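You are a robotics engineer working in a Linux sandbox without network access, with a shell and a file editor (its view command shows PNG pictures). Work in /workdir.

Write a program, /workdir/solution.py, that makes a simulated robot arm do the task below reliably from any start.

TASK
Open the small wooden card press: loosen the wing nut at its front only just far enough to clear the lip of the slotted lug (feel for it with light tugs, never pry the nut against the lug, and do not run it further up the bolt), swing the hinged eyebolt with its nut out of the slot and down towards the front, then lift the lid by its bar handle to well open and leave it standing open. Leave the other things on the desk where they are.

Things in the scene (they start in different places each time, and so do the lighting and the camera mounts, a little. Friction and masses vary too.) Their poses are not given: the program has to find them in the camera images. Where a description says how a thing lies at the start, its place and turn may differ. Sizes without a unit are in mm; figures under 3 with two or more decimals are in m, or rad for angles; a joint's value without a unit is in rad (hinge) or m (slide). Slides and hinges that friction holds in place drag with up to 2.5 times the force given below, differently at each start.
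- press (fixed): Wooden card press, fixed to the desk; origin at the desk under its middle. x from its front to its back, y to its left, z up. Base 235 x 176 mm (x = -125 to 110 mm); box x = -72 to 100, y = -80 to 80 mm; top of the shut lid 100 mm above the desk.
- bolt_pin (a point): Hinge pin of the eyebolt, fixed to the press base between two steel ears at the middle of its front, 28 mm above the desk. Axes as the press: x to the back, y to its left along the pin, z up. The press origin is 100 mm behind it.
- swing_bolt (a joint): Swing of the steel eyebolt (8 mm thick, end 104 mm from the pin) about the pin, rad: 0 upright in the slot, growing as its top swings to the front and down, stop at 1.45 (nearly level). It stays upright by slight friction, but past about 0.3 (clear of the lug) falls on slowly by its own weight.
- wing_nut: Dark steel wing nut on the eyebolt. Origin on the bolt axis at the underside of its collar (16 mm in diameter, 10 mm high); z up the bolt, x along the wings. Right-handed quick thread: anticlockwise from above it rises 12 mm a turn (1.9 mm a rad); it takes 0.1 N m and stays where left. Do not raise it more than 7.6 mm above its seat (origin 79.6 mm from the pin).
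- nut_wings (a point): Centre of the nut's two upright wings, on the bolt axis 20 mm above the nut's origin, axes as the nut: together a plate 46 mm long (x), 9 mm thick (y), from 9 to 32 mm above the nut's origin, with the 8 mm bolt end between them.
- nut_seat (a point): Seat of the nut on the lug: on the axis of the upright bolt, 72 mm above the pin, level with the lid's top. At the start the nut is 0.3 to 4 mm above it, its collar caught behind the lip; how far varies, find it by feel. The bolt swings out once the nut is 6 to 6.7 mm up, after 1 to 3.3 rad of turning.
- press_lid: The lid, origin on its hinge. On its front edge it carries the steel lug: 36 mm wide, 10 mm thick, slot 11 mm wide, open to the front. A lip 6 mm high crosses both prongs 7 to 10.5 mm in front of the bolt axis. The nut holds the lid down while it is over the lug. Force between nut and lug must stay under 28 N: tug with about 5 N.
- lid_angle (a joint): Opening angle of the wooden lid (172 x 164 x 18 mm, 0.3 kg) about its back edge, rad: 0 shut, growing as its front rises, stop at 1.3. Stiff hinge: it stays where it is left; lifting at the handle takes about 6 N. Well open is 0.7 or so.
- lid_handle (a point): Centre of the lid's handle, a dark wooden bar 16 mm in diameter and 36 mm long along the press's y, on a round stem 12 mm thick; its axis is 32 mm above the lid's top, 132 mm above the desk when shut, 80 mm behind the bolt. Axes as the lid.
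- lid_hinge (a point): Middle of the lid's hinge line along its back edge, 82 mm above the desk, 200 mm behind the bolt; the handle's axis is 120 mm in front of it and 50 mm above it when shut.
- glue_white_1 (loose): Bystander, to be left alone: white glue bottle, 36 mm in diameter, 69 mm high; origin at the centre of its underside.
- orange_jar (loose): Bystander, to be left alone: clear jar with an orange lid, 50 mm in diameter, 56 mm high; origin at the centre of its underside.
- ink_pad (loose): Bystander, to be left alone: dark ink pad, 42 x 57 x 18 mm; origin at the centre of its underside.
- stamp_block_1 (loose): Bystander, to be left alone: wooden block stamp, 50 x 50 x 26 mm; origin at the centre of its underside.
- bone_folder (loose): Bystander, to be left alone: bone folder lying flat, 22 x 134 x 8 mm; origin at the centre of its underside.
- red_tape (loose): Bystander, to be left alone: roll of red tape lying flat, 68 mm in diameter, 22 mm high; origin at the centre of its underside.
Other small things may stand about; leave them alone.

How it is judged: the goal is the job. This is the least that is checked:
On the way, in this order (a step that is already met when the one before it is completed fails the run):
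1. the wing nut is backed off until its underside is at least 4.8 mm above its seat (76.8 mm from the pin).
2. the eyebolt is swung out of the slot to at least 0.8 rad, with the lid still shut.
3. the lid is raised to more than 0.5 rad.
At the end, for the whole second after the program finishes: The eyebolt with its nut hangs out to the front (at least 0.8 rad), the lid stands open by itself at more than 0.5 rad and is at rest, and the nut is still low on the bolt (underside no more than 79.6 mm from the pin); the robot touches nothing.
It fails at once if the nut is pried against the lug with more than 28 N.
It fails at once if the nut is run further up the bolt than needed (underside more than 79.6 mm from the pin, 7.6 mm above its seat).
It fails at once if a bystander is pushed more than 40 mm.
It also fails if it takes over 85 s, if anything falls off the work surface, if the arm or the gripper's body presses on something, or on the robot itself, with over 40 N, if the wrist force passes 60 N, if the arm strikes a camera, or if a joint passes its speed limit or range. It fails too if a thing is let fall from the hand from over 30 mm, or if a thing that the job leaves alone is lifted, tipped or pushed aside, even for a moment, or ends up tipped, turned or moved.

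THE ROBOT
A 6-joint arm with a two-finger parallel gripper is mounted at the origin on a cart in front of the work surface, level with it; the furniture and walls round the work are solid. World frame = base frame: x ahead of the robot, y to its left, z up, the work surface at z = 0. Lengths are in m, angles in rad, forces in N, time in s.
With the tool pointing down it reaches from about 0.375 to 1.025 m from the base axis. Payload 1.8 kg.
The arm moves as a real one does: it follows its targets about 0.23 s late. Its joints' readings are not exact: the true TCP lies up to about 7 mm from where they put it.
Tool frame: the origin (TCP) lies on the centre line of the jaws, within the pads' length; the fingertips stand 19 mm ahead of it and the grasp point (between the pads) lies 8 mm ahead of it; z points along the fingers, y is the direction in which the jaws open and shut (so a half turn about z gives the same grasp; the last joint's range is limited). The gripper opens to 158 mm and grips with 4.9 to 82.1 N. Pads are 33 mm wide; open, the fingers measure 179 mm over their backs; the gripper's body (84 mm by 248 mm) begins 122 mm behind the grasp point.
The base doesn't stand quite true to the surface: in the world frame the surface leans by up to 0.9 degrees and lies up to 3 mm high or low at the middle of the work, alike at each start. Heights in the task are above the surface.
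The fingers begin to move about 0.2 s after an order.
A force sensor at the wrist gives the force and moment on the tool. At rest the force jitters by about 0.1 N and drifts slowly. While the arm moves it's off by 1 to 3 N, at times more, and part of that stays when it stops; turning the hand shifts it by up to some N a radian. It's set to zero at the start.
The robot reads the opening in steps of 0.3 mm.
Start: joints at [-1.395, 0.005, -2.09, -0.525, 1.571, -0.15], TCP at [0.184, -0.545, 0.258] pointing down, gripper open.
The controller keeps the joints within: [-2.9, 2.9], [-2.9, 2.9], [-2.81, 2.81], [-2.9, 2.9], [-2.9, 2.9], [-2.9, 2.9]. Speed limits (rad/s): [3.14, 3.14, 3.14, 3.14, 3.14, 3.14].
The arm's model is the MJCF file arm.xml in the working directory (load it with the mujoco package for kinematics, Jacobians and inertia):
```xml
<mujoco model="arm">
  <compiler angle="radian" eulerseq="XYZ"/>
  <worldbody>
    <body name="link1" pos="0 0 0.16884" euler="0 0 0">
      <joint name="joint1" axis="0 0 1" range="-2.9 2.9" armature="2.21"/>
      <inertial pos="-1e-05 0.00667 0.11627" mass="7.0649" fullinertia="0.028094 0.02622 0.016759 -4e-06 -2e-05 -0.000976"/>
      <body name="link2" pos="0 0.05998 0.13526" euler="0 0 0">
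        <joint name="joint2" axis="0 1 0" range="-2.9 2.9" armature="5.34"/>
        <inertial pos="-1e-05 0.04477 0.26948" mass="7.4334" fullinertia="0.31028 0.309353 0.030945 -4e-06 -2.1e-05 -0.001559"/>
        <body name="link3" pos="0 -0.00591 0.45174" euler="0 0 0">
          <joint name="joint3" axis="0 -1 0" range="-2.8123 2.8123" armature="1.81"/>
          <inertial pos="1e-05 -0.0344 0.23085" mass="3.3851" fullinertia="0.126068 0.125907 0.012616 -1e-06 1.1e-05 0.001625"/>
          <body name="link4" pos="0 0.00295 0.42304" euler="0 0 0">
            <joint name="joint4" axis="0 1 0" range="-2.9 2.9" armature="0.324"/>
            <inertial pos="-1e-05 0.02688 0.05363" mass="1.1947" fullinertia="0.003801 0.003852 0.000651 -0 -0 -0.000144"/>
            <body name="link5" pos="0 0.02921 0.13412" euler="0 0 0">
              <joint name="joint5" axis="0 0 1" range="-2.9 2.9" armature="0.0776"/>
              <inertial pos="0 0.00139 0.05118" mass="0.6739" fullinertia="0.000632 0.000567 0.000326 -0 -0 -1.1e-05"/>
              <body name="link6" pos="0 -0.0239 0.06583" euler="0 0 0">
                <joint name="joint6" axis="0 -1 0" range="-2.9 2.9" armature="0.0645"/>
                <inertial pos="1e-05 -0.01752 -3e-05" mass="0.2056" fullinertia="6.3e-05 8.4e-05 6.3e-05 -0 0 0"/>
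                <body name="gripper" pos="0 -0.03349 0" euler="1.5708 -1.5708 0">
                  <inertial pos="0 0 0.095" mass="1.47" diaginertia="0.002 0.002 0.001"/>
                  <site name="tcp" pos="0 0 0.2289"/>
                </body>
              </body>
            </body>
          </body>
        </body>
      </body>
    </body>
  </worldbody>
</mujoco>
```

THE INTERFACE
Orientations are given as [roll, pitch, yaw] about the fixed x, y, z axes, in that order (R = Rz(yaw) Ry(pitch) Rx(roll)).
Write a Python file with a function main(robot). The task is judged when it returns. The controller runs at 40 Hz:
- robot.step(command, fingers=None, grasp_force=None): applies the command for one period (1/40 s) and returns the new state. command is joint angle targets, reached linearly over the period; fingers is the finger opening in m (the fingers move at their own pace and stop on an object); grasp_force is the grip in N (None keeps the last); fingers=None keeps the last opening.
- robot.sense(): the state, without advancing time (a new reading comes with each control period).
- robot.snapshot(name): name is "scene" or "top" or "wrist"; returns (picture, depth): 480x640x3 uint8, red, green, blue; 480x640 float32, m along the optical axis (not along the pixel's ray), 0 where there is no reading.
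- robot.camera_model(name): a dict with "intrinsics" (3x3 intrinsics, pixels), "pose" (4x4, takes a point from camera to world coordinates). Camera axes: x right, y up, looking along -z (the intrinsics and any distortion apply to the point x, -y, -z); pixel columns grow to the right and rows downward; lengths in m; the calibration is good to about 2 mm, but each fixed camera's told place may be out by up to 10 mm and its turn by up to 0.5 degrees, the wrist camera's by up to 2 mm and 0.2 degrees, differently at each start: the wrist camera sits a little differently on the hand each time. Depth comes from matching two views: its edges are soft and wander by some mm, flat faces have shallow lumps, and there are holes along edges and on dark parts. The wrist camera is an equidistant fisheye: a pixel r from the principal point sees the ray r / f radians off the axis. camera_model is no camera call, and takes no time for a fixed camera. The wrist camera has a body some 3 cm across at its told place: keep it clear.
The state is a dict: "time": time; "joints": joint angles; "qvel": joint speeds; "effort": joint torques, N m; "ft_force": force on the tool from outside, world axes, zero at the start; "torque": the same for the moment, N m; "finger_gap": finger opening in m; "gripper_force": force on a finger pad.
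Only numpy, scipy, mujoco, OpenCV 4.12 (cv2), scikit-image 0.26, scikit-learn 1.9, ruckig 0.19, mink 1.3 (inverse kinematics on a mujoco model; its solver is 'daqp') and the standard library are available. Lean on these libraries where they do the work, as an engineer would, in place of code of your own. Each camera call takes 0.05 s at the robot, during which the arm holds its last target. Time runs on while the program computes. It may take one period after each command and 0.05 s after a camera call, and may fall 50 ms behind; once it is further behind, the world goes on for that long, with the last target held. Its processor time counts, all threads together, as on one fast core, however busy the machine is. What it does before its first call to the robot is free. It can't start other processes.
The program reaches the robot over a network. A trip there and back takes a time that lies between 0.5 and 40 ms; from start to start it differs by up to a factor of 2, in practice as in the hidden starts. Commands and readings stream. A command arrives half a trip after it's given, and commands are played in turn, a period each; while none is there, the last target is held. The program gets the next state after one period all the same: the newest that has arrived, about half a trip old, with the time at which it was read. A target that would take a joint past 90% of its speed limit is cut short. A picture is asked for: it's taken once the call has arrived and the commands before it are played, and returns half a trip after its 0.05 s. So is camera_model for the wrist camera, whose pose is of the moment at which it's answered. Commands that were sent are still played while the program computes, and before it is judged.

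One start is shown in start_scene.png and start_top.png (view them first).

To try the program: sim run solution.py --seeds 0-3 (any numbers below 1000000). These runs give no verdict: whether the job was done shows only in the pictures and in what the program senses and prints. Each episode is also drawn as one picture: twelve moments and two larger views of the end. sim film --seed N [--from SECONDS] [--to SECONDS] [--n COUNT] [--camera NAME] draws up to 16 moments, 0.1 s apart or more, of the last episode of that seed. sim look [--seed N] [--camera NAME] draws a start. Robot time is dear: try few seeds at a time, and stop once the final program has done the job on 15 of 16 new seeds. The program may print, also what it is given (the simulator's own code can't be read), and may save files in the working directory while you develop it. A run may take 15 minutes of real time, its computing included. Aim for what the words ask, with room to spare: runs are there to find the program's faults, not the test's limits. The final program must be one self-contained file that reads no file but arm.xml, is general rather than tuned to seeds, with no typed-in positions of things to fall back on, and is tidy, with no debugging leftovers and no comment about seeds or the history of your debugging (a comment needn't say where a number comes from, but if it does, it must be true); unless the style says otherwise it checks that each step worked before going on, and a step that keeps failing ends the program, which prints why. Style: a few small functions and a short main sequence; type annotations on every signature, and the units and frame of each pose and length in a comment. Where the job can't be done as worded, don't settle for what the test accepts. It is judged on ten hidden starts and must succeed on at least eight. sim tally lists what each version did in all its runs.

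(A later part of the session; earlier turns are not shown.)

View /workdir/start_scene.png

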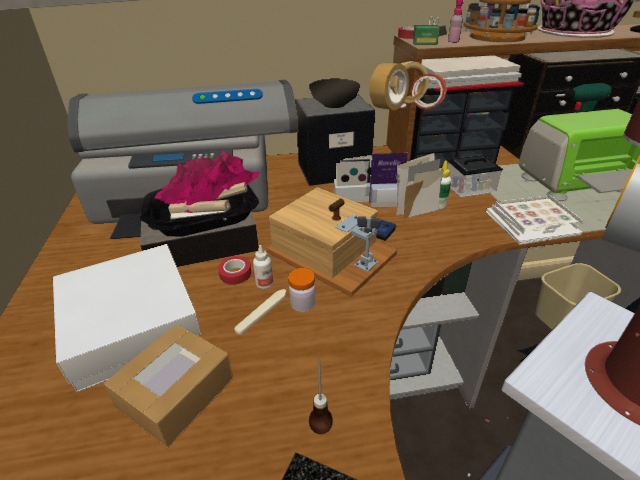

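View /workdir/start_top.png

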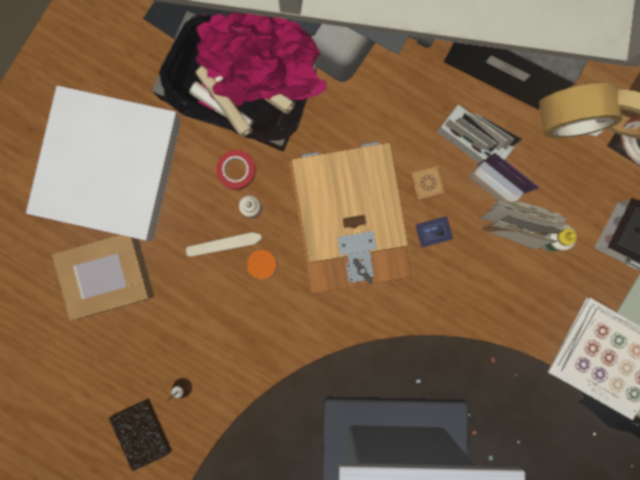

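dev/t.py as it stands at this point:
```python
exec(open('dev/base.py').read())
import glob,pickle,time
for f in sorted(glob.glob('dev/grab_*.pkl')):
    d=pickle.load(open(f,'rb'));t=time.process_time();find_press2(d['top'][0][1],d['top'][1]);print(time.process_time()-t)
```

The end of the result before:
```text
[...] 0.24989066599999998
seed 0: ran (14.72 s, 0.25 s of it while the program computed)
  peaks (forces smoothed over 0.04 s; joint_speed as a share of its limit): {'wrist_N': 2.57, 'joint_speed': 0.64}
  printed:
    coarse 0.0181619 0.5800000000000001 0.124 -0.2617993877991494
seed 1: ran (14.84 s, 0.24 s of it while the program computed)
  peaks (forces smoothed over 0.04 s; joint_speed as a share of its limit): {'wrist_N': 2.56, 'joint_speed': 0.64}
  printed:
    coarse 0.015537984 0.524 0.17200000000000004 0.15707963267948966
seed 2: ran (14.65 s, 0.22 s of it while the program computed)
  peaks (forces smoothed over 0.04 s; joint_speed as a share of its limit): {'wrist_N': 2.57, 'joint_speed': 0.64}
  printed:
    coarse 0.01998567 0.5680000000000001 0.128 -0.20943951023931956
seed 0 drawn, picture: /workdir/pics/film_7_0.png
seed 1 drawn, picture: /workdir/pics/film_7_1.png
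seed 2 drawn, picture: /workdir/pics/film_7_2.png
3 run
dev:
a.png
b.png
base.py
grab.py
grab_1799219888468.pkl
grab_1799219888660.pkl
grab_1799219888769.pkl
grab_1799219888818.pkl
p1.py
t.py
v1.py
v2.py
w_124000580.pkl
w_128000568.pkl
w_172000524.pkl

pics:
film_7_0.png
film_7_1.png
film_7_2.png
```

```bash
cd /workdir; cat > dev/t.py <<'E'
exec(open('dev/base.py').read())
import glob,pickle,time
np.set_printoptions(precision=4,suppress=True,linewidth=200)
rows=[]
for f in sorted(glob.glob('dev/w_*.pkl')):
    press,out,log=pickle.load(open(f,'rb'))
    r=[];r2=[]
    for (im,dp),cam,T,Tc in out:
        print((T[:3,3]-Tc[:3,3])*1000,(np.linalg.inv(T)@cam['pose'])[:3,3])
    for (im,dp),cam,T,Tc in [out[i] for i in (0,1,2)]:
        z=cloud(dp,cam,True)[...,2];z[dp==0]=0
        r.append(im[:380,:,::-1]);r2.append(cv2.applyColorMap(np.clip((z-.08)/.08*255,0,255).astype(np.uint8),cv2.COLORMAP_TURBO)[:380])
    rows+=[np.hstack(r),np.hstack(r2)]
cv2.imwrite('dev/a.png',np.vstack(rows[:4]))
import matplotlib
E
python3 dev/t.py
```

View /workdir/dev/a.png

View /workdir/pics/film_7_1.png

```text
[0.0073 0.0344 0.0256] [ 0.0689 -0.0065 -0.2086]
[0.0139 0.0382 0.0306] [ 0.0689 -0.0065 -0.2086]
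[-0.0092  0.0567  0.0025] [ 0.0689 -0.0065 -0.2086]
[-0.0093  0.0256 -0.0022] [ 0.0689 -0.0065 -0.2086]
[-0.0092  0.0251 -0.0038] [ 0.0689 -0.0065 -0.2086]
[0.0078 0.0364 0.0274] [ 0.0689 -0.0065 -0.2086]
[0.0163 0.0377 0.0327] [ 0.0689 -0.0065 -0.2086]
[-0.0092  0.055   0.0037] [ 0.0689 -0.0065 -0.2086]
[-0.0103  0.0241 -0.0038] [ 0.0689 -0.0065 -0.2086]
[-0.0094  0.0243 -0.0029] [ 0.0689 -0.0065 -0.2086]
[0.0082 0.0375 0.0297] [ 0.0689 -0.0065 -0.2086]
[0.0152 0.0403 0.0323] [ 0.0689 -0.0065 -0.2086]
[-0.0136  0.0501 -0.0015] [ 0.0689 -0.0065 -0.2086]
[-0.0075  0.0197  0.0008] [ 0.0689 -0.0065 -0.2086]
[-0.0074  0.0169 -0.0025] [ 0.0689 -0.0065 -0.2086]
Traceback (most recent call last):
  File "/workdir/dev/t.py", line 15, in <module>
    import matplotlib
ModuleNotFoundError: No module named 'matplotlib'
```

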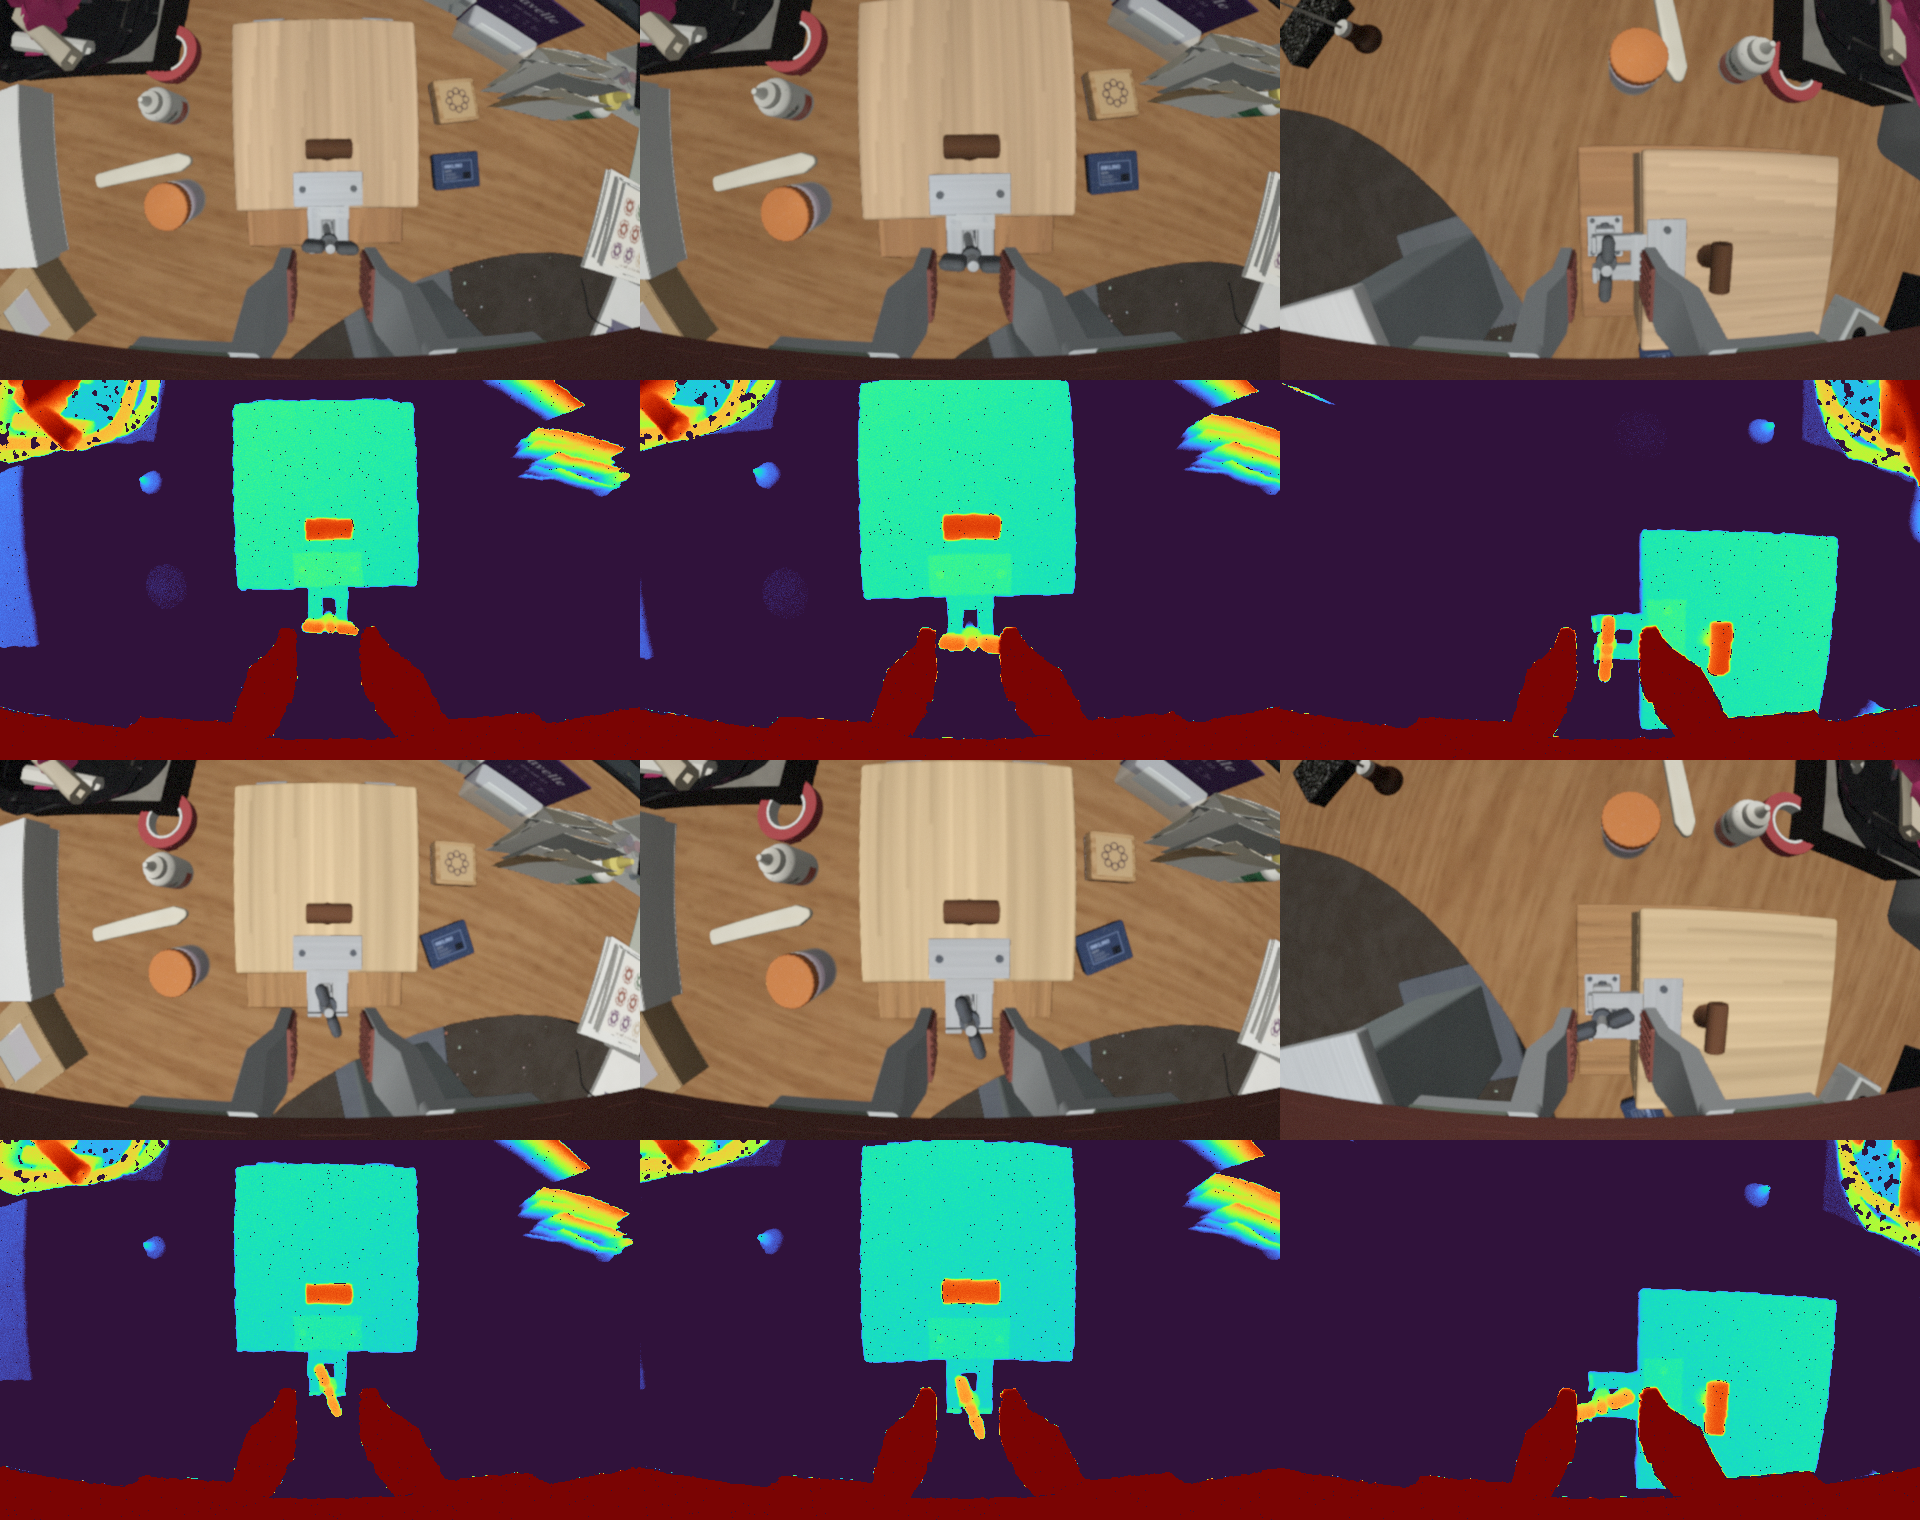

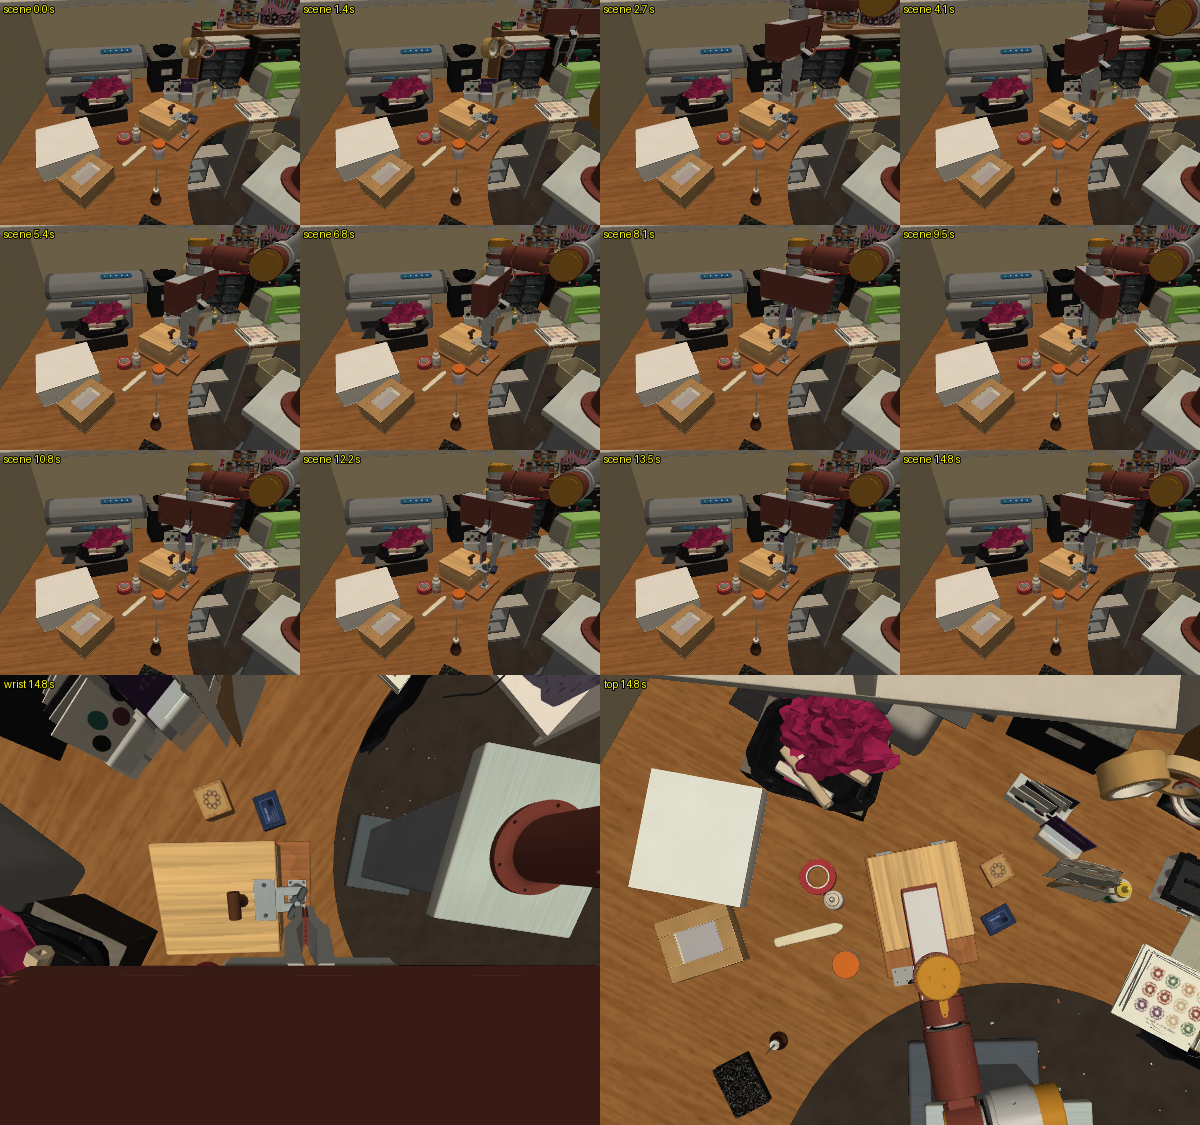

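```bash
cd /workdir; cat > dev/t.py <<'E'
exec(open('dev/base.py').read())
import glob,pickle,time
np.set_printoptions(precision=2,suppress=True,linewidth=200)
def raster(xy,cell=.001,n=400):
    ij=np.round(xy/cell).astype(int)+n//2;ij=ij[((ij>=0)&(ij<n)).all(1)]
    M=np.zeros((n,n),np.uint8);M[ij[:,0],ij[:,1]]=1
    return cv2.morphologyEx(M,cv2.MORPH_CLOSE,np.ones((3,3)))
ims=[]
for f in sorted(glob.glob('dev/w_*.pkl')):
    press,out,log=pickle.load(open(f,'rb'))
    print(f);row=[]
    for (im,dp),cam,T,Tc in out:
        W=cloud(dp,cam,True)[dp>0]; C=im[dp>0]
        P=(W-press[:3,3])@press[:3,:3]
        L=P[(abs(P[:,0]-.03)<.055)&(abs(P[:,1])<.065)&(abs(P[:,2]-.1)<.012)]
        c=np.linalg.lstsq(np.c_[L[:,:2],np.ones(len(L))],L[:,2],rcond=None)[0]
        h=P[:,2]-P[:,:2]@c[:2]-c[2]
        M=cv2.morphologyEx(raster(P[abs(h)<.005,:2]),cv2.MORPH_OPEN,np.ones((3,3)))
        s=(np.hypot(P[:,0]+.1,P[:,1])<.04)&(h>.021)&(h<.042)
        N=np.argwhere(raster(P[s,:2]-[-.1,0],.0005))*.5-100+[-100,0]
        w,v=np.linalg.eigh(np.cov(N.T))
        s2=(np.hypot(P[:,0]+.02,P[:,1])<.035)&(h>.03)&(h<.045)
        Hh=np.argwhere(raster(P[s2,:2],.0005))*.5-100
        r=cv2.minAreaRect(N.astype(np.float32))
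        print('plane',c*1000,'nut',N.mean(0),np.array(r[0]),np.array(r[1]),np.degrees(np.arctan(v[1,1]/v[0,1])).round(1),'top',(np.percentile(h[s],85)*1000).round(1),'handle',Hh.mean(0),(np.percentile(h[s2],85)*1000).round(1))
        img=np.zeros((160,160,3),np.uint8);k=(h>-.01)&(h<.042)&(abs(P[:,:2]-[-.1,0]).max(1)<.039)
        o=np.argsort(h[k]);ij=((P[k,:2]-[-.1,0])/.0005+80).astype(int)[o]
        for (i,j),hh in zip(ij,h[k][o]): img[i:i+2,j:j+2]=cv2.applyColorMap(np.uint8([[(hh+.01)/.052*255]]),cv2.COLORMAP_TURBO)[0,0]
        row.append(cv2.resize(img,None,fx=2,fy=2))
    ims.append(np.hstack(row))
cv2.imwrite('dev/a.png',np.vstack(ims))
for t,q,s in log[::6]: print(round(s['time'],2),(s['joints']-q)*1000,s['ft_force'],s['torque']*10,round(s['finger_gap']*1000,1),round(s['gripper_force'],1))
E
python3 dev/t.py
```

View /workdir/dev/a.png

```text
dev/w_124000580.pkl
plane [ 11.66  12.69 108.68] nut [-101.06   -3.35] [-102.64  -10.2 ] [58.45 10.77] 85.5 top 34.2 handle [-22.45  -2.12] 39.6
plane [ 12.04  12.63 108.13] nut [-100.35   -2.11] [-105.24   -2.64] [44.58 71.65] 87.2 top 34.5 handle [-22.56  -2.33] 39.7
plane [  8.41   6.95 107.96] nut [-99.13  -3.32] [-97.26  -5.23] [74.91 46.71] 80.9 top 34.4 handle [-21.82  -2.57] 39.5
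plane [ 16.39  10.58 108.63] nut [-100.53   -2.69] [-96.37   3.96] [58.82 70.14] 84.2 top 34.6 handle [-22.23  -1.49] 39.5
plane [ 16.69  10.13 108.62] nut [-100.58  -15.8 ] [-89.3    0.75] [56.92 22.35] 60.8 top 35.2 handle [-22.03  -1.7 ] 39.6
dev/w_128000568.pkl
plane [ 12.76   6.98 105.85] nut [-104.6    -2.31] [-106.67    5.62] [45.32 36.64] 20.7 top 32.5 handle [-26.28  -2.62] 39.9
plane [ 12.86   7.42 105.62] nut [-104.36   -2.53] [-105.67   -1.68] [73.94 43.38] 24.8 top 32.6 handle [-25.54  -2.46] 39.9
plane [ 13.1    6.79 105.8 ] nut [-99.69  -2.42] [-100.37   -6.83] [42.04 78.4 ] 13.9 top 32.6 handle [-24.14  -3.03] 39.6
plane [ 12.82   8.79 105.62] nut [-101.74   -0.42] [-100.42    9.97] [44.48 76.94] 16.5 top 32.7 handle [-25.02  -0.47] 39.9
plane [ 12.41   9.32 105.63] nut [-109.49   -4.47] [-94.95   0.69] [61.58 26.12] 17.8 top 33.0 handle [-24.96  -0.46] 39.9
dev/w_172000524.pkl
plane [ 12.93   4.03 106.73] nut [-90.53 -10.28] [-112.32   -6.94] [46.8 54.2] 63.4 top 33.8 handle [-12.92 -11.58] 39.9
plane [ 13.26   4.14 106.42] nut [-88.81  -5.49] [-105.39    0.06] [76.01 52.72] 74.1 top 33.8 handle [-12.83 -11.8 ] 39.8
plane [ 12.27   0.15 106.52] nut [-92.16 -13.41] [-97.81 -13.08] [74.34 51.66] 57.7 top 33.5 handle [-13.81 -13.87] 39.7
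plane [ 15.84   4.51 106.74] nut [-90.24 -13.25] [-99.18   1.53] [58.87 66.93] 61.6 top 34.0 handle [-10.99 -11.87] 39.7
plane [ 16.05   4.1  106.73] nut [-90.66 -15.36] [-89.97 -12.59] [36.91 35.67] 61.8 top 33.9 handle [-10.67 -12.23] 39.8
0.33 [-0.1   0.15 -0.13  0.07 -0.08 -0.08] [-0.27 -0.27 -0.05] [0.1  0.14 0.03] 157.9 0.0
0.48 [-9.03  9.21  7.11 -2.65 -0.08 -9.6 ] [-0.09  0.97 -1.58] [0.67 0.21 0.01] 157.9 0.0
0.63 [-52.38  32.45  22.78  -7.04  -1.04 -16.64] [-2.01 -0.62 -2.37] [-0.91  1.67 -0.02] 139.4 0.0
0.78 [-114.25   40.36   27.39   -7.89   -1.06  -18.22] [-1.64 -0.4  -2.22] [-0.36  1.74  0.05] 95.9 0.0
0.93 [-182.91   41.07   29.33   -7.97   -1.05  -18.81] [-2.79 -0.46 -1.7 ] [-0.66  1.6   0.06] 51.4 0.0
1.08 [-245.71   41.43   29.7    -7.97   -0.88  -18.96] [-3.09 -0.26 -0.21] [-0.93  1.09  0.02] 40.6 0.0
1.23 [-277.63   41.3    29.95   -8.07   -0.28  -19.01] [-0.31  0.31 -0.92] [-0.64 -0.18  0.16] 40.0 0.0
1.38 [-287.21   41.01   29.99   -8.09    0.14  -19.04] [3.35 1.54 0.14] [-0.15 -1.    0.17] 40.0 0.0
1.53 [-289.61   40.72   29.96   -8.08    0.27  -19.04] [ 0.32  1.83 -0.53] [ 0.34 -1.28  0.19] 40.0 0.0
1.68 [-289.38   40.44   29.91   -8.07    0.31  -19.04] [ 0.87  1.77 -0.92] [ 0.69 -1.38  0.22] 40.0 0.0
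1.83 [-271.08   40.15   29.84   -8.03    0.49  -19.05] [2.28 3.57 2.67] [ 1.49 -1.42  0.23] 40.0 0.0
1.98 [-220.47   39.74   29.62   -7.9     0.93  -19.06] [ 0.36  3.84 -0.53] [ 2.55 -1.06  0.31] 40.0 0.0
2.13 [-154.     39.36   29.33   -7.73    1.07  -19.07] [-1.33  6.77 -1.59] [ 2.91 -0.32  0.34] 40.0 0.0
2.28 [-83.71  34.68  27.31  -7.6    1.04 -19.07] [2.06 4.81 0.47] [2.85 0.24 0.43] 40.0 0.0
2.43 [-29.79  14.31  12.46  -5.24   0.83 -12.95] [-1.05  2.68 -1.01] [2.46 0.8  0.4 ] 40.0 0.0
2.58 [-8.49 -4.53 11.32  6.99  0.33 -4.41] [ 0.04  3.75 -1.04] [1.69 0.47 0.37] 40.0 0.0
2.73 [ -3.1  -23.35  24.14  46.35  -0.05  -1.28] [ 0.28  2.35 -0.19] [ 1.11 -0.25  0.34] 40.0 0.0
2.88 [ -1.54 -31.18  28.47  73.57  -0.16  -0.35] [-0.25  2.94 -0.72] [0.83 0.   0.45] 40.0 0.0
3.03 [ -0.86 -28.71  28.08  57.82   0.05  -0.1 ] [ 0.93  2.69 -0.98] [ 1.25 -0.1   0.39] 40.0 0.0
3.18 [ -0.47 -13.31  13.46  24.09   0.04  -0.03] [ 0.41  2.81 -1.45] [ 1.28 -0.05  0.39] 40.0 0.0
3.33 [-0.18 -3.38  3.6   7.58  0.05 -0.01] [ 0.02  2.78 -1.83] [1.27 0.1  0.4 ] 40.0 0.0
3.48 [ 0.   -1.04  1.49  1.8   0.04 -0.  ] [ 0.55  2.97 -1.04] [ 1.28 -0.07  0.39] 40.0 0.0
3.63 [ 0.05 -0.48  0.58  0.46  0.04 -0.  ] [ 0.61  2.92 -1.16] [1.23 0.05 0.38] 40.0 0.0
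3.78 [ 0.06 -0.25  0.25  0.09  0.04  0.  ] [ 0.36  2.92 -1.11] [1.21 0.04 0.37] 40.0 0.0
3.93 [ 0.05 -0.12  0.11  0.01  0.04  0.  ] [ 0.08  2.98 -1.07] [1.24 0.04 0.45] 40.0 0.0
4.08 [ 0.06 -0.05  0.05 -0.    0.04  0.  ] [ 0.35  2.82 -0.91] [1.26 0.   0.45] 40.0 0.0
4.33 [ 0.06 -0.71  0.71  0.7   0.04  0.  ] [ 0.47  3.04 -1.18] [1.21 0.05 0.4 ] 40.0 0.0
4.48 [  0.08 -16.53  13.28  18.44   0.03   0.  ] [ 0.24  2.94 -0.66] [1.18 0.12 0.41] 40.0 0.0
4.63 [  0.12 -36.98  23.82  60.34   0.05  -0.  ] [ 1.77  2.99 -0.46] [ 1.33 -0.04  0.44] 40.0 0.0
4.78 [  0.09 -43.64  26.1   87.83   0.04   0.  ] [ 0.32  2.37 -1.49] [1.29 0.05 0.42] 40.0 0.0
4.93 [  0.06 -42.24  27.13  72.75   0.04  -0.  ] [ 0.05  2.68 -0.86] [ 1.23 -0.1   0.33] 40.0 0.0
5.08 [ -0.01 -21.3   16.57  32.75   0.03   0.  ] [-0.04  3.47 -1.13] [ 1.23 -0.18  0.44] 40.0 0.0
5.23 [ 0.02 -5.63  4.69 10.51  0.03  0.  ] [ 0.38  3.47 -1.81] [1.24 0.25 0.41] 40.0 0.0
5.38 [ 0.05 -1.67  1.83  2.42  0.04  0.  ] [ 0.21  2.66 -0.95] [ 1.16 -0.01  0.4 ] 40.0 0.0
5.53 [ 0.06 -0.76  0.72  0.55  0.04 -0.  ] [ 0.52  2.72 -0.65] [1.21 0.07 0.36] 40.0 0.0
5.68 [ 0.06 -0.41  0.31  0.08  0.04 -0.  ] [ 0.27  2.74 -1.11] [1.2  0.01 0.42] 40.0 0.0
5.83 [ 0.06 -0.19  0.13 -0.01  0.04 -0.  ] [ 0.28  2.65 -0.89] [1.21 0.02 0.39] 40.0 0.0
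5.98 [ 0.06 -0.08  0.06 -0.02  0.04 -0.  ] [ 0.08  2.66 -0.92] [1.21 0.02 0.44] 40.0 0.0
6.23 [ 0.06 -0.01  0.01 -0.02  0.04  0.08] [ 0.42  2.85 -1.19] [ 1.19 -0.    0.43] 40.0 0.0
6.38 [ 0.06 -0.    0.01 -0.02  0.04 26.8 ] [ 0.13  2.86 -1.09] [1.25 0.01 0.42] 40.0 0.0
6.53 [  0.06  -0.     0.    -0.02   0.05 136.86] [ 0.34  2.98 -1.13] [1.23 0.04 0.33] 40.0 0.0
6.68 [  0.06  -0.     0.    -0.02   0.05 292.22] [-0.64  1.99 -1.17] [ 1.26 -0.03  0.33] 40.0 0.0
6.83 [  0.06   0.     0.    -0.02   0.05 414.61] [-0.32  3.55 -3.1 ] [1.28 0.07 0.35] 40.0 0.0
6.98 [  0.06  -0.     0.    -0.02   0.07 463.06] [-0.77  3.09 -1.31] [1.37 0.05 0.47] 40.0 0.0
7.13 [  0.06   0.    -0.    -0.01   0.08 463.93] [-1.41  5.29  0.07] [1.37 0.09 0.52] 40.0 0.0
7.28 [  0.06   0.    -0.    -0.01   0.08 378.29] [-0.96  1.92 -1.67] [1.42 0.23 0.56] 40.0 0.0
7.43 [  0.06   0.01   0.    -0.01   0.09 229.39] [-1.3   3.72 -0.39] [1.34 0.25 0.52] 40.0 0.0
7.58 [ 0.06  0.    0.   -0.01  0.09 91.  ] [-2.32  3.47 -0.91] [1.42 0.28 0.5 ] 40.0 0.0
7.73 [ 0.06  0.   -0.   -0.01  0.1  28.37] [-2.22  3.35 -0.35] [1.41 0.33 0.47] 40.0 0.0
7.88 [ 0.06  0.   -0.   -0.    0.09  8.1 ] [-2.02  3.53 -1.  ] [1.36 0.21 0.45] 40.0 0.0
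8.03 [ 0.06  0.01 -0.01 -0.01  0.09  2.32] [-1.99  3.37 -0.97] [1.44 0.31 0.31] 40.0 0.0
8.18 [ 0.06  0.   -0.   -0.01  0.09  0.7 ] [-1.64  3.5  -0.96] [1.43 0.28 0.37] 40.0 0.0
8.33 [ 0.06  0.    0.   -0.    0.09  0.24] [-1.93  3.44 -0.89] [1.38 0.3  0.36] 40.0 0.0
8.48 [ 0.06  0.   -0.   -0.    0.09  0.09] [-1.91  3.42 -1.07] [1.42 0.28 0.41] 40.0 0.0
8.73 [ 0.06  0.    0.   -0.01  0.09 -0.6 ] [-1.84  3.49 -1.03] [1.38 0.3  0.43] 40.0 0.0
8.88 [  0.06   0.    -0.    -0.01   0.09 -39.79] [-2.09  3.49 -0.84] [1.46 0.19 0.32] 40.0 0.0
9.03 [   0.06    0.     -0.     -0.01    0.09 -160.7 ] [-1.78  3.02 -1.33] [1.36 0.24 0.44] 40.0 0.0
9.18 [   0.07    0.      0.     -0.01    0.09 -317.71] [-1.65  3.83 -0.65] [1.36 0.32 0.56] 40.0 0.0
9.33 [   0.06    0.      0.     -0.01    0.09 -426.84] [-1.7   3.25 -0.65] [1.4  0.24 0.54] 40.0 0.0
9.48 [   0.06    0.     -0.     -0.01    0.08 -466.9 ] [-1.43  4.41 -1.56] [1.37 0.17 0.42] 40.0 0.0
9.63 [   0.06   -0.     -0.     -0.02    0.07 -478.64] [-1.29  3.31 -1.08] [1.34 0.13 0.5 ] 40.0 0.0
9.78 [   0.06    0.      0.     -0.02    0.06 -481.83] [0.2  2.48 0.4 ] [1.25 0.05 0.49] 40.0 0.0
9.93 [   0.06    0.      0.     -0.02    0.04 -482.68] [ 0.87  3.26 -1.52] [ 1.28 -0.01  0.46] 40.0 0.0
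10.08 [   0.06   -0.      0.     -0.02    0.03 -482.89] [ 2.11  2.39 -1.1 ] [ 1.14 -0.01  0.34] 40.0 0.0
10.23 [   0.06   -0.      0.     -0.02    0.01 -482.95] [0.94 1.64 1.17] [ 1.05 -0.09  0.27] 40.0 0.0
10.38 [   0.06    0.      0.     -0.01   -0.   -472.02] [ 1.35  0.91 -0.86] [ 1.02 -0.    0.19] 40.0 0.0
10.53 [   0.06    0.     -0.     -0.02   -0.01 -388.16] [ 0.49  0.07 -1.75] [1.01 0.1  0.04] 40.0 0.0
10.68 [   0.06    0.     -0.     -0.01   -0.02 -240.54] [-0.62 -0.51 -0.54] [ 0.98  0.06 -0.05] 40.0 0.0
10.83 [  0.06   0.    -0.    -0.01  -0.02 -97.97] [-1.16  1.41 -0.8 ] [ 0.93  0.18 -0.08] 40.0 0.0
10.98 [  0.06   0.    -0.    -0.    -0.02 -30.8 ] [-0.18  0.23 -0.66] [ 0.96  0.07 -0.09] 40.0 0.0
11.13 [ 0.06  0.   -0.   -0.01 -0.02 -8.8 ] [-0.4   0.52 -0.84] [ 1.    0.22 -0.02] 40.0 0.0
11.28 [ 0.06  0.   -0.   -0.01 -0.02 -2.52] [-0.2   0.27 -0.94] [0.97 0.17 0.02] 40.0 0.0
11.43 [ 0.06  0.   -0.   -0.01 -0.02 -0.75] [-0.65  0.41 -1.06] [ 0.91  0.19 -0.02] 40.0 0.0
11.58 [ 0.06  0.   -0.   -0.01 -0.02 -0.25] [-0.02  0.22 -0.95] [0.95 0.23 0.04] 40.0 0.0
11.73 [ 0.06 -0.   -0.01 -0.   -0.02 -0.09] [-0.32  0.27 -1.23] [0.99 0.15 0.02] 40.0 0.0
11.98 [ 0.06  0.   -0.   -0.01 -0.02 -0.02] [-0.16  0.21 -1.2 ] [ 0.96  0.16 -0.01] 40.0 0.0
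12.13 [ 0.06  0.   -0.   -0.01 -0.02 -0.01] [-0.54  0.18 -1.08] [ 1.    0.12 -0.01] 40.0 0.0
12.28 [ 0.06  0.   -0.   -0.01 -0.02 -0.01] [-0.07  0.29 -1.14] [ 0.98 -0.03  0.01] 14.6 0.0
12.43 [ 0.06  0.    0.   -0.   -0.02 -0.01] [-0.33  0.06 -1.05] [0.99 0.15 0.02] 0.7 0.0
12.58 [ 0.06 -0.   -0.   -0.   -0.02 -0.01] [-0.23  0.36 -1.31] [ 0.89  0.12 -0.01] 0.3 0.0
12.73 [ 0.06  0.   -0.   -0.   -0.02 -0.01] [-0.37  0.21 -0.91] [0.87 0.18 0.01] 0.3 0.0
12.88 [ 0.06  0.   -0.   -0.01 -0.02 -0.01] [-0.19  0.18 -0.95] [ 0.88  0.17 -0.03] 0.3 0.0
13.03 [ 0.06  0.   -0.   -0.01 -0.02 -0.01] [-0.2   0.41 -0.99] [ 0.94  0.13 -0.04] 0.3 0.0
13.18 [ 0.06  0.   -0.   -0.   -0.02 -0.01] [-0.24  0.35 -1.02] [ 0.9   0.17 -0.07] 0.3 0.0
13.33 [ 0.06  0.   -0.   -0.01 -0.02 -0.01] [-0.38  0.36 -0.92] [ 0.94  0.06 -0.05] 0.3 0.0
```

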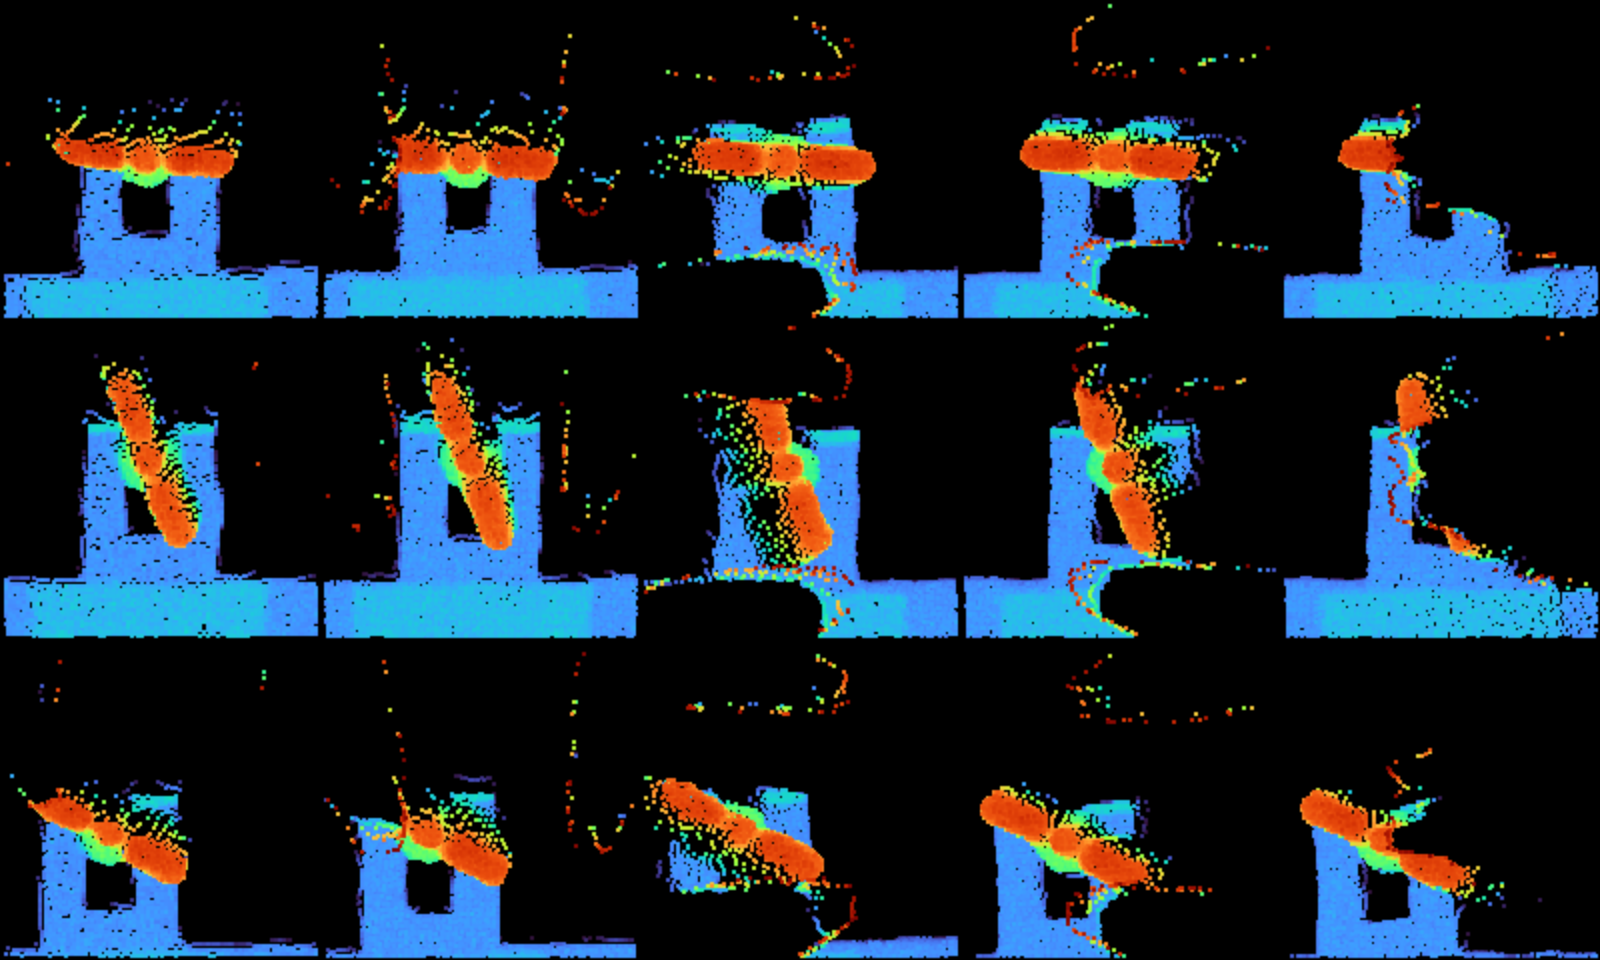

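```bash
cd /workdir; cat > dev/perc.py <<'E'
def to_local(T, points):
    return (points - T[:3, 3]) @ T[:3, :3]

def footprint(xy, cell, smallest):
    corner = xy.min(0) - 8 * cell
    ij = np.round((xy - corner) / cell).astype(int)
    grid = np.zeros(ij.max(0) + 9, np.uint8)
    grid[ij[:, 0], ij[:, 1]] = 1
    grid = cv2.morphologyEx(grid, cv2.MORPH_CLOSE, np.ones((3, 3)))
    k = round(smallest / cell) | 1
    grid = cv2.morphologyEx(grid, cv2.MORPH_OPEN, cv2.getStructuringElement(cv2.MORPH_ELLIPSE, (k, k)))
    _, labels, stats, _ = cv2.connectedComponentsWithStats(grid)
    return np.argwhere(labels == 1 + stats[1:, cv2.CC_STAT_AREA].argmax()) * cell + corner

def fit_lid(points, guess):
    P = to_local(guess, points)
    top = P[(abs(P[:, 0] - .045) < .04) & (abs(P[:, 1]) < .06) & (abs(P[:, 2] - .1) < .02)]
    a, b, c = np.linalg.lstsq(np.c_[top[:, :2], np.ones(len(top))], top[:, 2], rcond=None)[0]
    level = guess @ pose(z=c)
    level[:3, :3] = level[:3, :3] @ Rotation.from_rotvec([b, -a, 0]).as_matrix()
    P = to_local(level, points)
    P = P[(abs(P[:, 2]) < .005) & (abs(P[:, :2]).max(1) < .14)]
    lid = footprint(P[:, :2], .001, .003)
    (x, y), size, ang = cv2.minAreaRect(lid[lid[:,0]>-.055].astype(np.float32))
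    yaw = np.radians((ang + 45) % 90 - 45)
    print('lid',x,y,size,yaw)
    return level @ pose(yaw=yaw)

def wings(points, colors, frame, cam):
    P = to_local(frame, points)
    near = (np.hypot(P[:, 0] + .1, P[:, 1]) < .045) & (P[:, 2] > .026) & (P[:, 2] < .042)
    blob = footprint(P[near, :2], .0006, .004)
    axis = np.linalg.eigh(np.cov(blob.T))[1][:, 1]
    c = blob.mean(0)
    mid = near & (np.linalg.norm(P[:, :2] - c, axis=1) < .008)
    g = colors.mean(1)
    dark = np.median(g[near]); light = np.percentile(g[mid], 90)
    b = mid & (g > (dark + light) / 2)
    eye = to_local(frame, cam['pose'][:3, 3])
    Q = eye + (P[b] - eye) * ((.032 - eye[2]) / (P[b, 2] - eye[2]))[:, None]
    return c, np.arctan(axis[1] / axis[0]), np.ptp(blob @ axis), Q.mean(0), b.sum(), dark, light
E
cat > dev/t.py <<'E'
exec(open('dev/base.py').read());exec(open('dev/perc.py').read())
import glob,pickle,time
np.set_printoptions(precision=2,suppress=True,linewidth=200)
ims=[]
for f in sorted(glob.glob('dev/w_*.pkl')):
    press,out,log=pickle.load(open(f,'rb'))
    (im,dp),cam,T,Tc=out[0]
    F=fit_lid(cloud(dp,cam,True)[dp>0],press);row=[]
    for (im,dp),cam,T,Tc in out[:4]:
        c,a,l,Q,n,d,li=wings(cloud(dp,cam,True)[dp>0],im[dp>0],F,cam)
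        print(c*1000,round(a,3),round(l*1000),Q*1000,n,d,li)
        row.append(cv2.resize(im[210:310,280:380,::-1],None,fx=4,fy=4))
    ims.append(np.hstack(row))
cv2.imwrite('dev/a.png',np.vstack(ims))
E
python3 dev/t.py
```

View /workdir/dev/a.png

```text
lid 0.02113202214241028 -0.0011544078588485718 (0.15480263531208038, 0.16232959926128387) 0.01886572497120204
[-101.55  -10.42] 1.488 26 [-101.15   -3.74   32.  ] 22 90.33333333333333 165.13333333333335
[-100.89   -9.37] 1.472 20 [-100.26   -3.16   32.  ] 37 85.0 178.4
[-99.72  -1.52] 1.486 44 [-99.76  -2.16  32.  ] 90 89.33333333333333 182.33333333333334
[-100.55   -0.93] 1.49 43 [-100.7    -0.58   32.  ] 96 91.33333333333333 200.33333333333334
lid 0.020680822432041168 -0.0019297599792480469 (0.164000004529953, 0.15000000596046448) 0.0
[-113.74   -5.97] 0.355 26 [-107.51   -3.71   32.  ] 20 95.66666666666667 145.6
[-103.56   -2.23] 0.362 45 [-104.86   -2.82   32.  ] 79 90.33333333333333 188.66666666666666
[-110.27   -6.33] 0.347 21 [-104.42   -4.06   32.  ] 38 93.33333333333333 186.0
[-94.4   2.7] 0.327 25 [-94.42   4.33  32.  ] 75 91.33333333333333 110.7
lid 0.02607731893658638 -0.010508999228477478 (0.1634308099746704, 0.16473305225372314) 0.011627406052069888
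[-85.45  -0.38] 1.021 17 [-85.25  -0.18  32.  ] 67 112.66666666666667 120.33333333333333
[-87.44  -3.81] 1.087 29 [-87.13  -3.93  32.  ] 87 107.66666666666667 118.33333333333333
[-92.21 -13.5 ] 1.071 45 [-92.49 -14.2   32.  ] 74 114.33333333333333 199.33333333333334
[-89.85 -12.92] 1.094 45 [-89.5  -12.67  32.  ] 88 117.66666666666667 198.33333333333334
```

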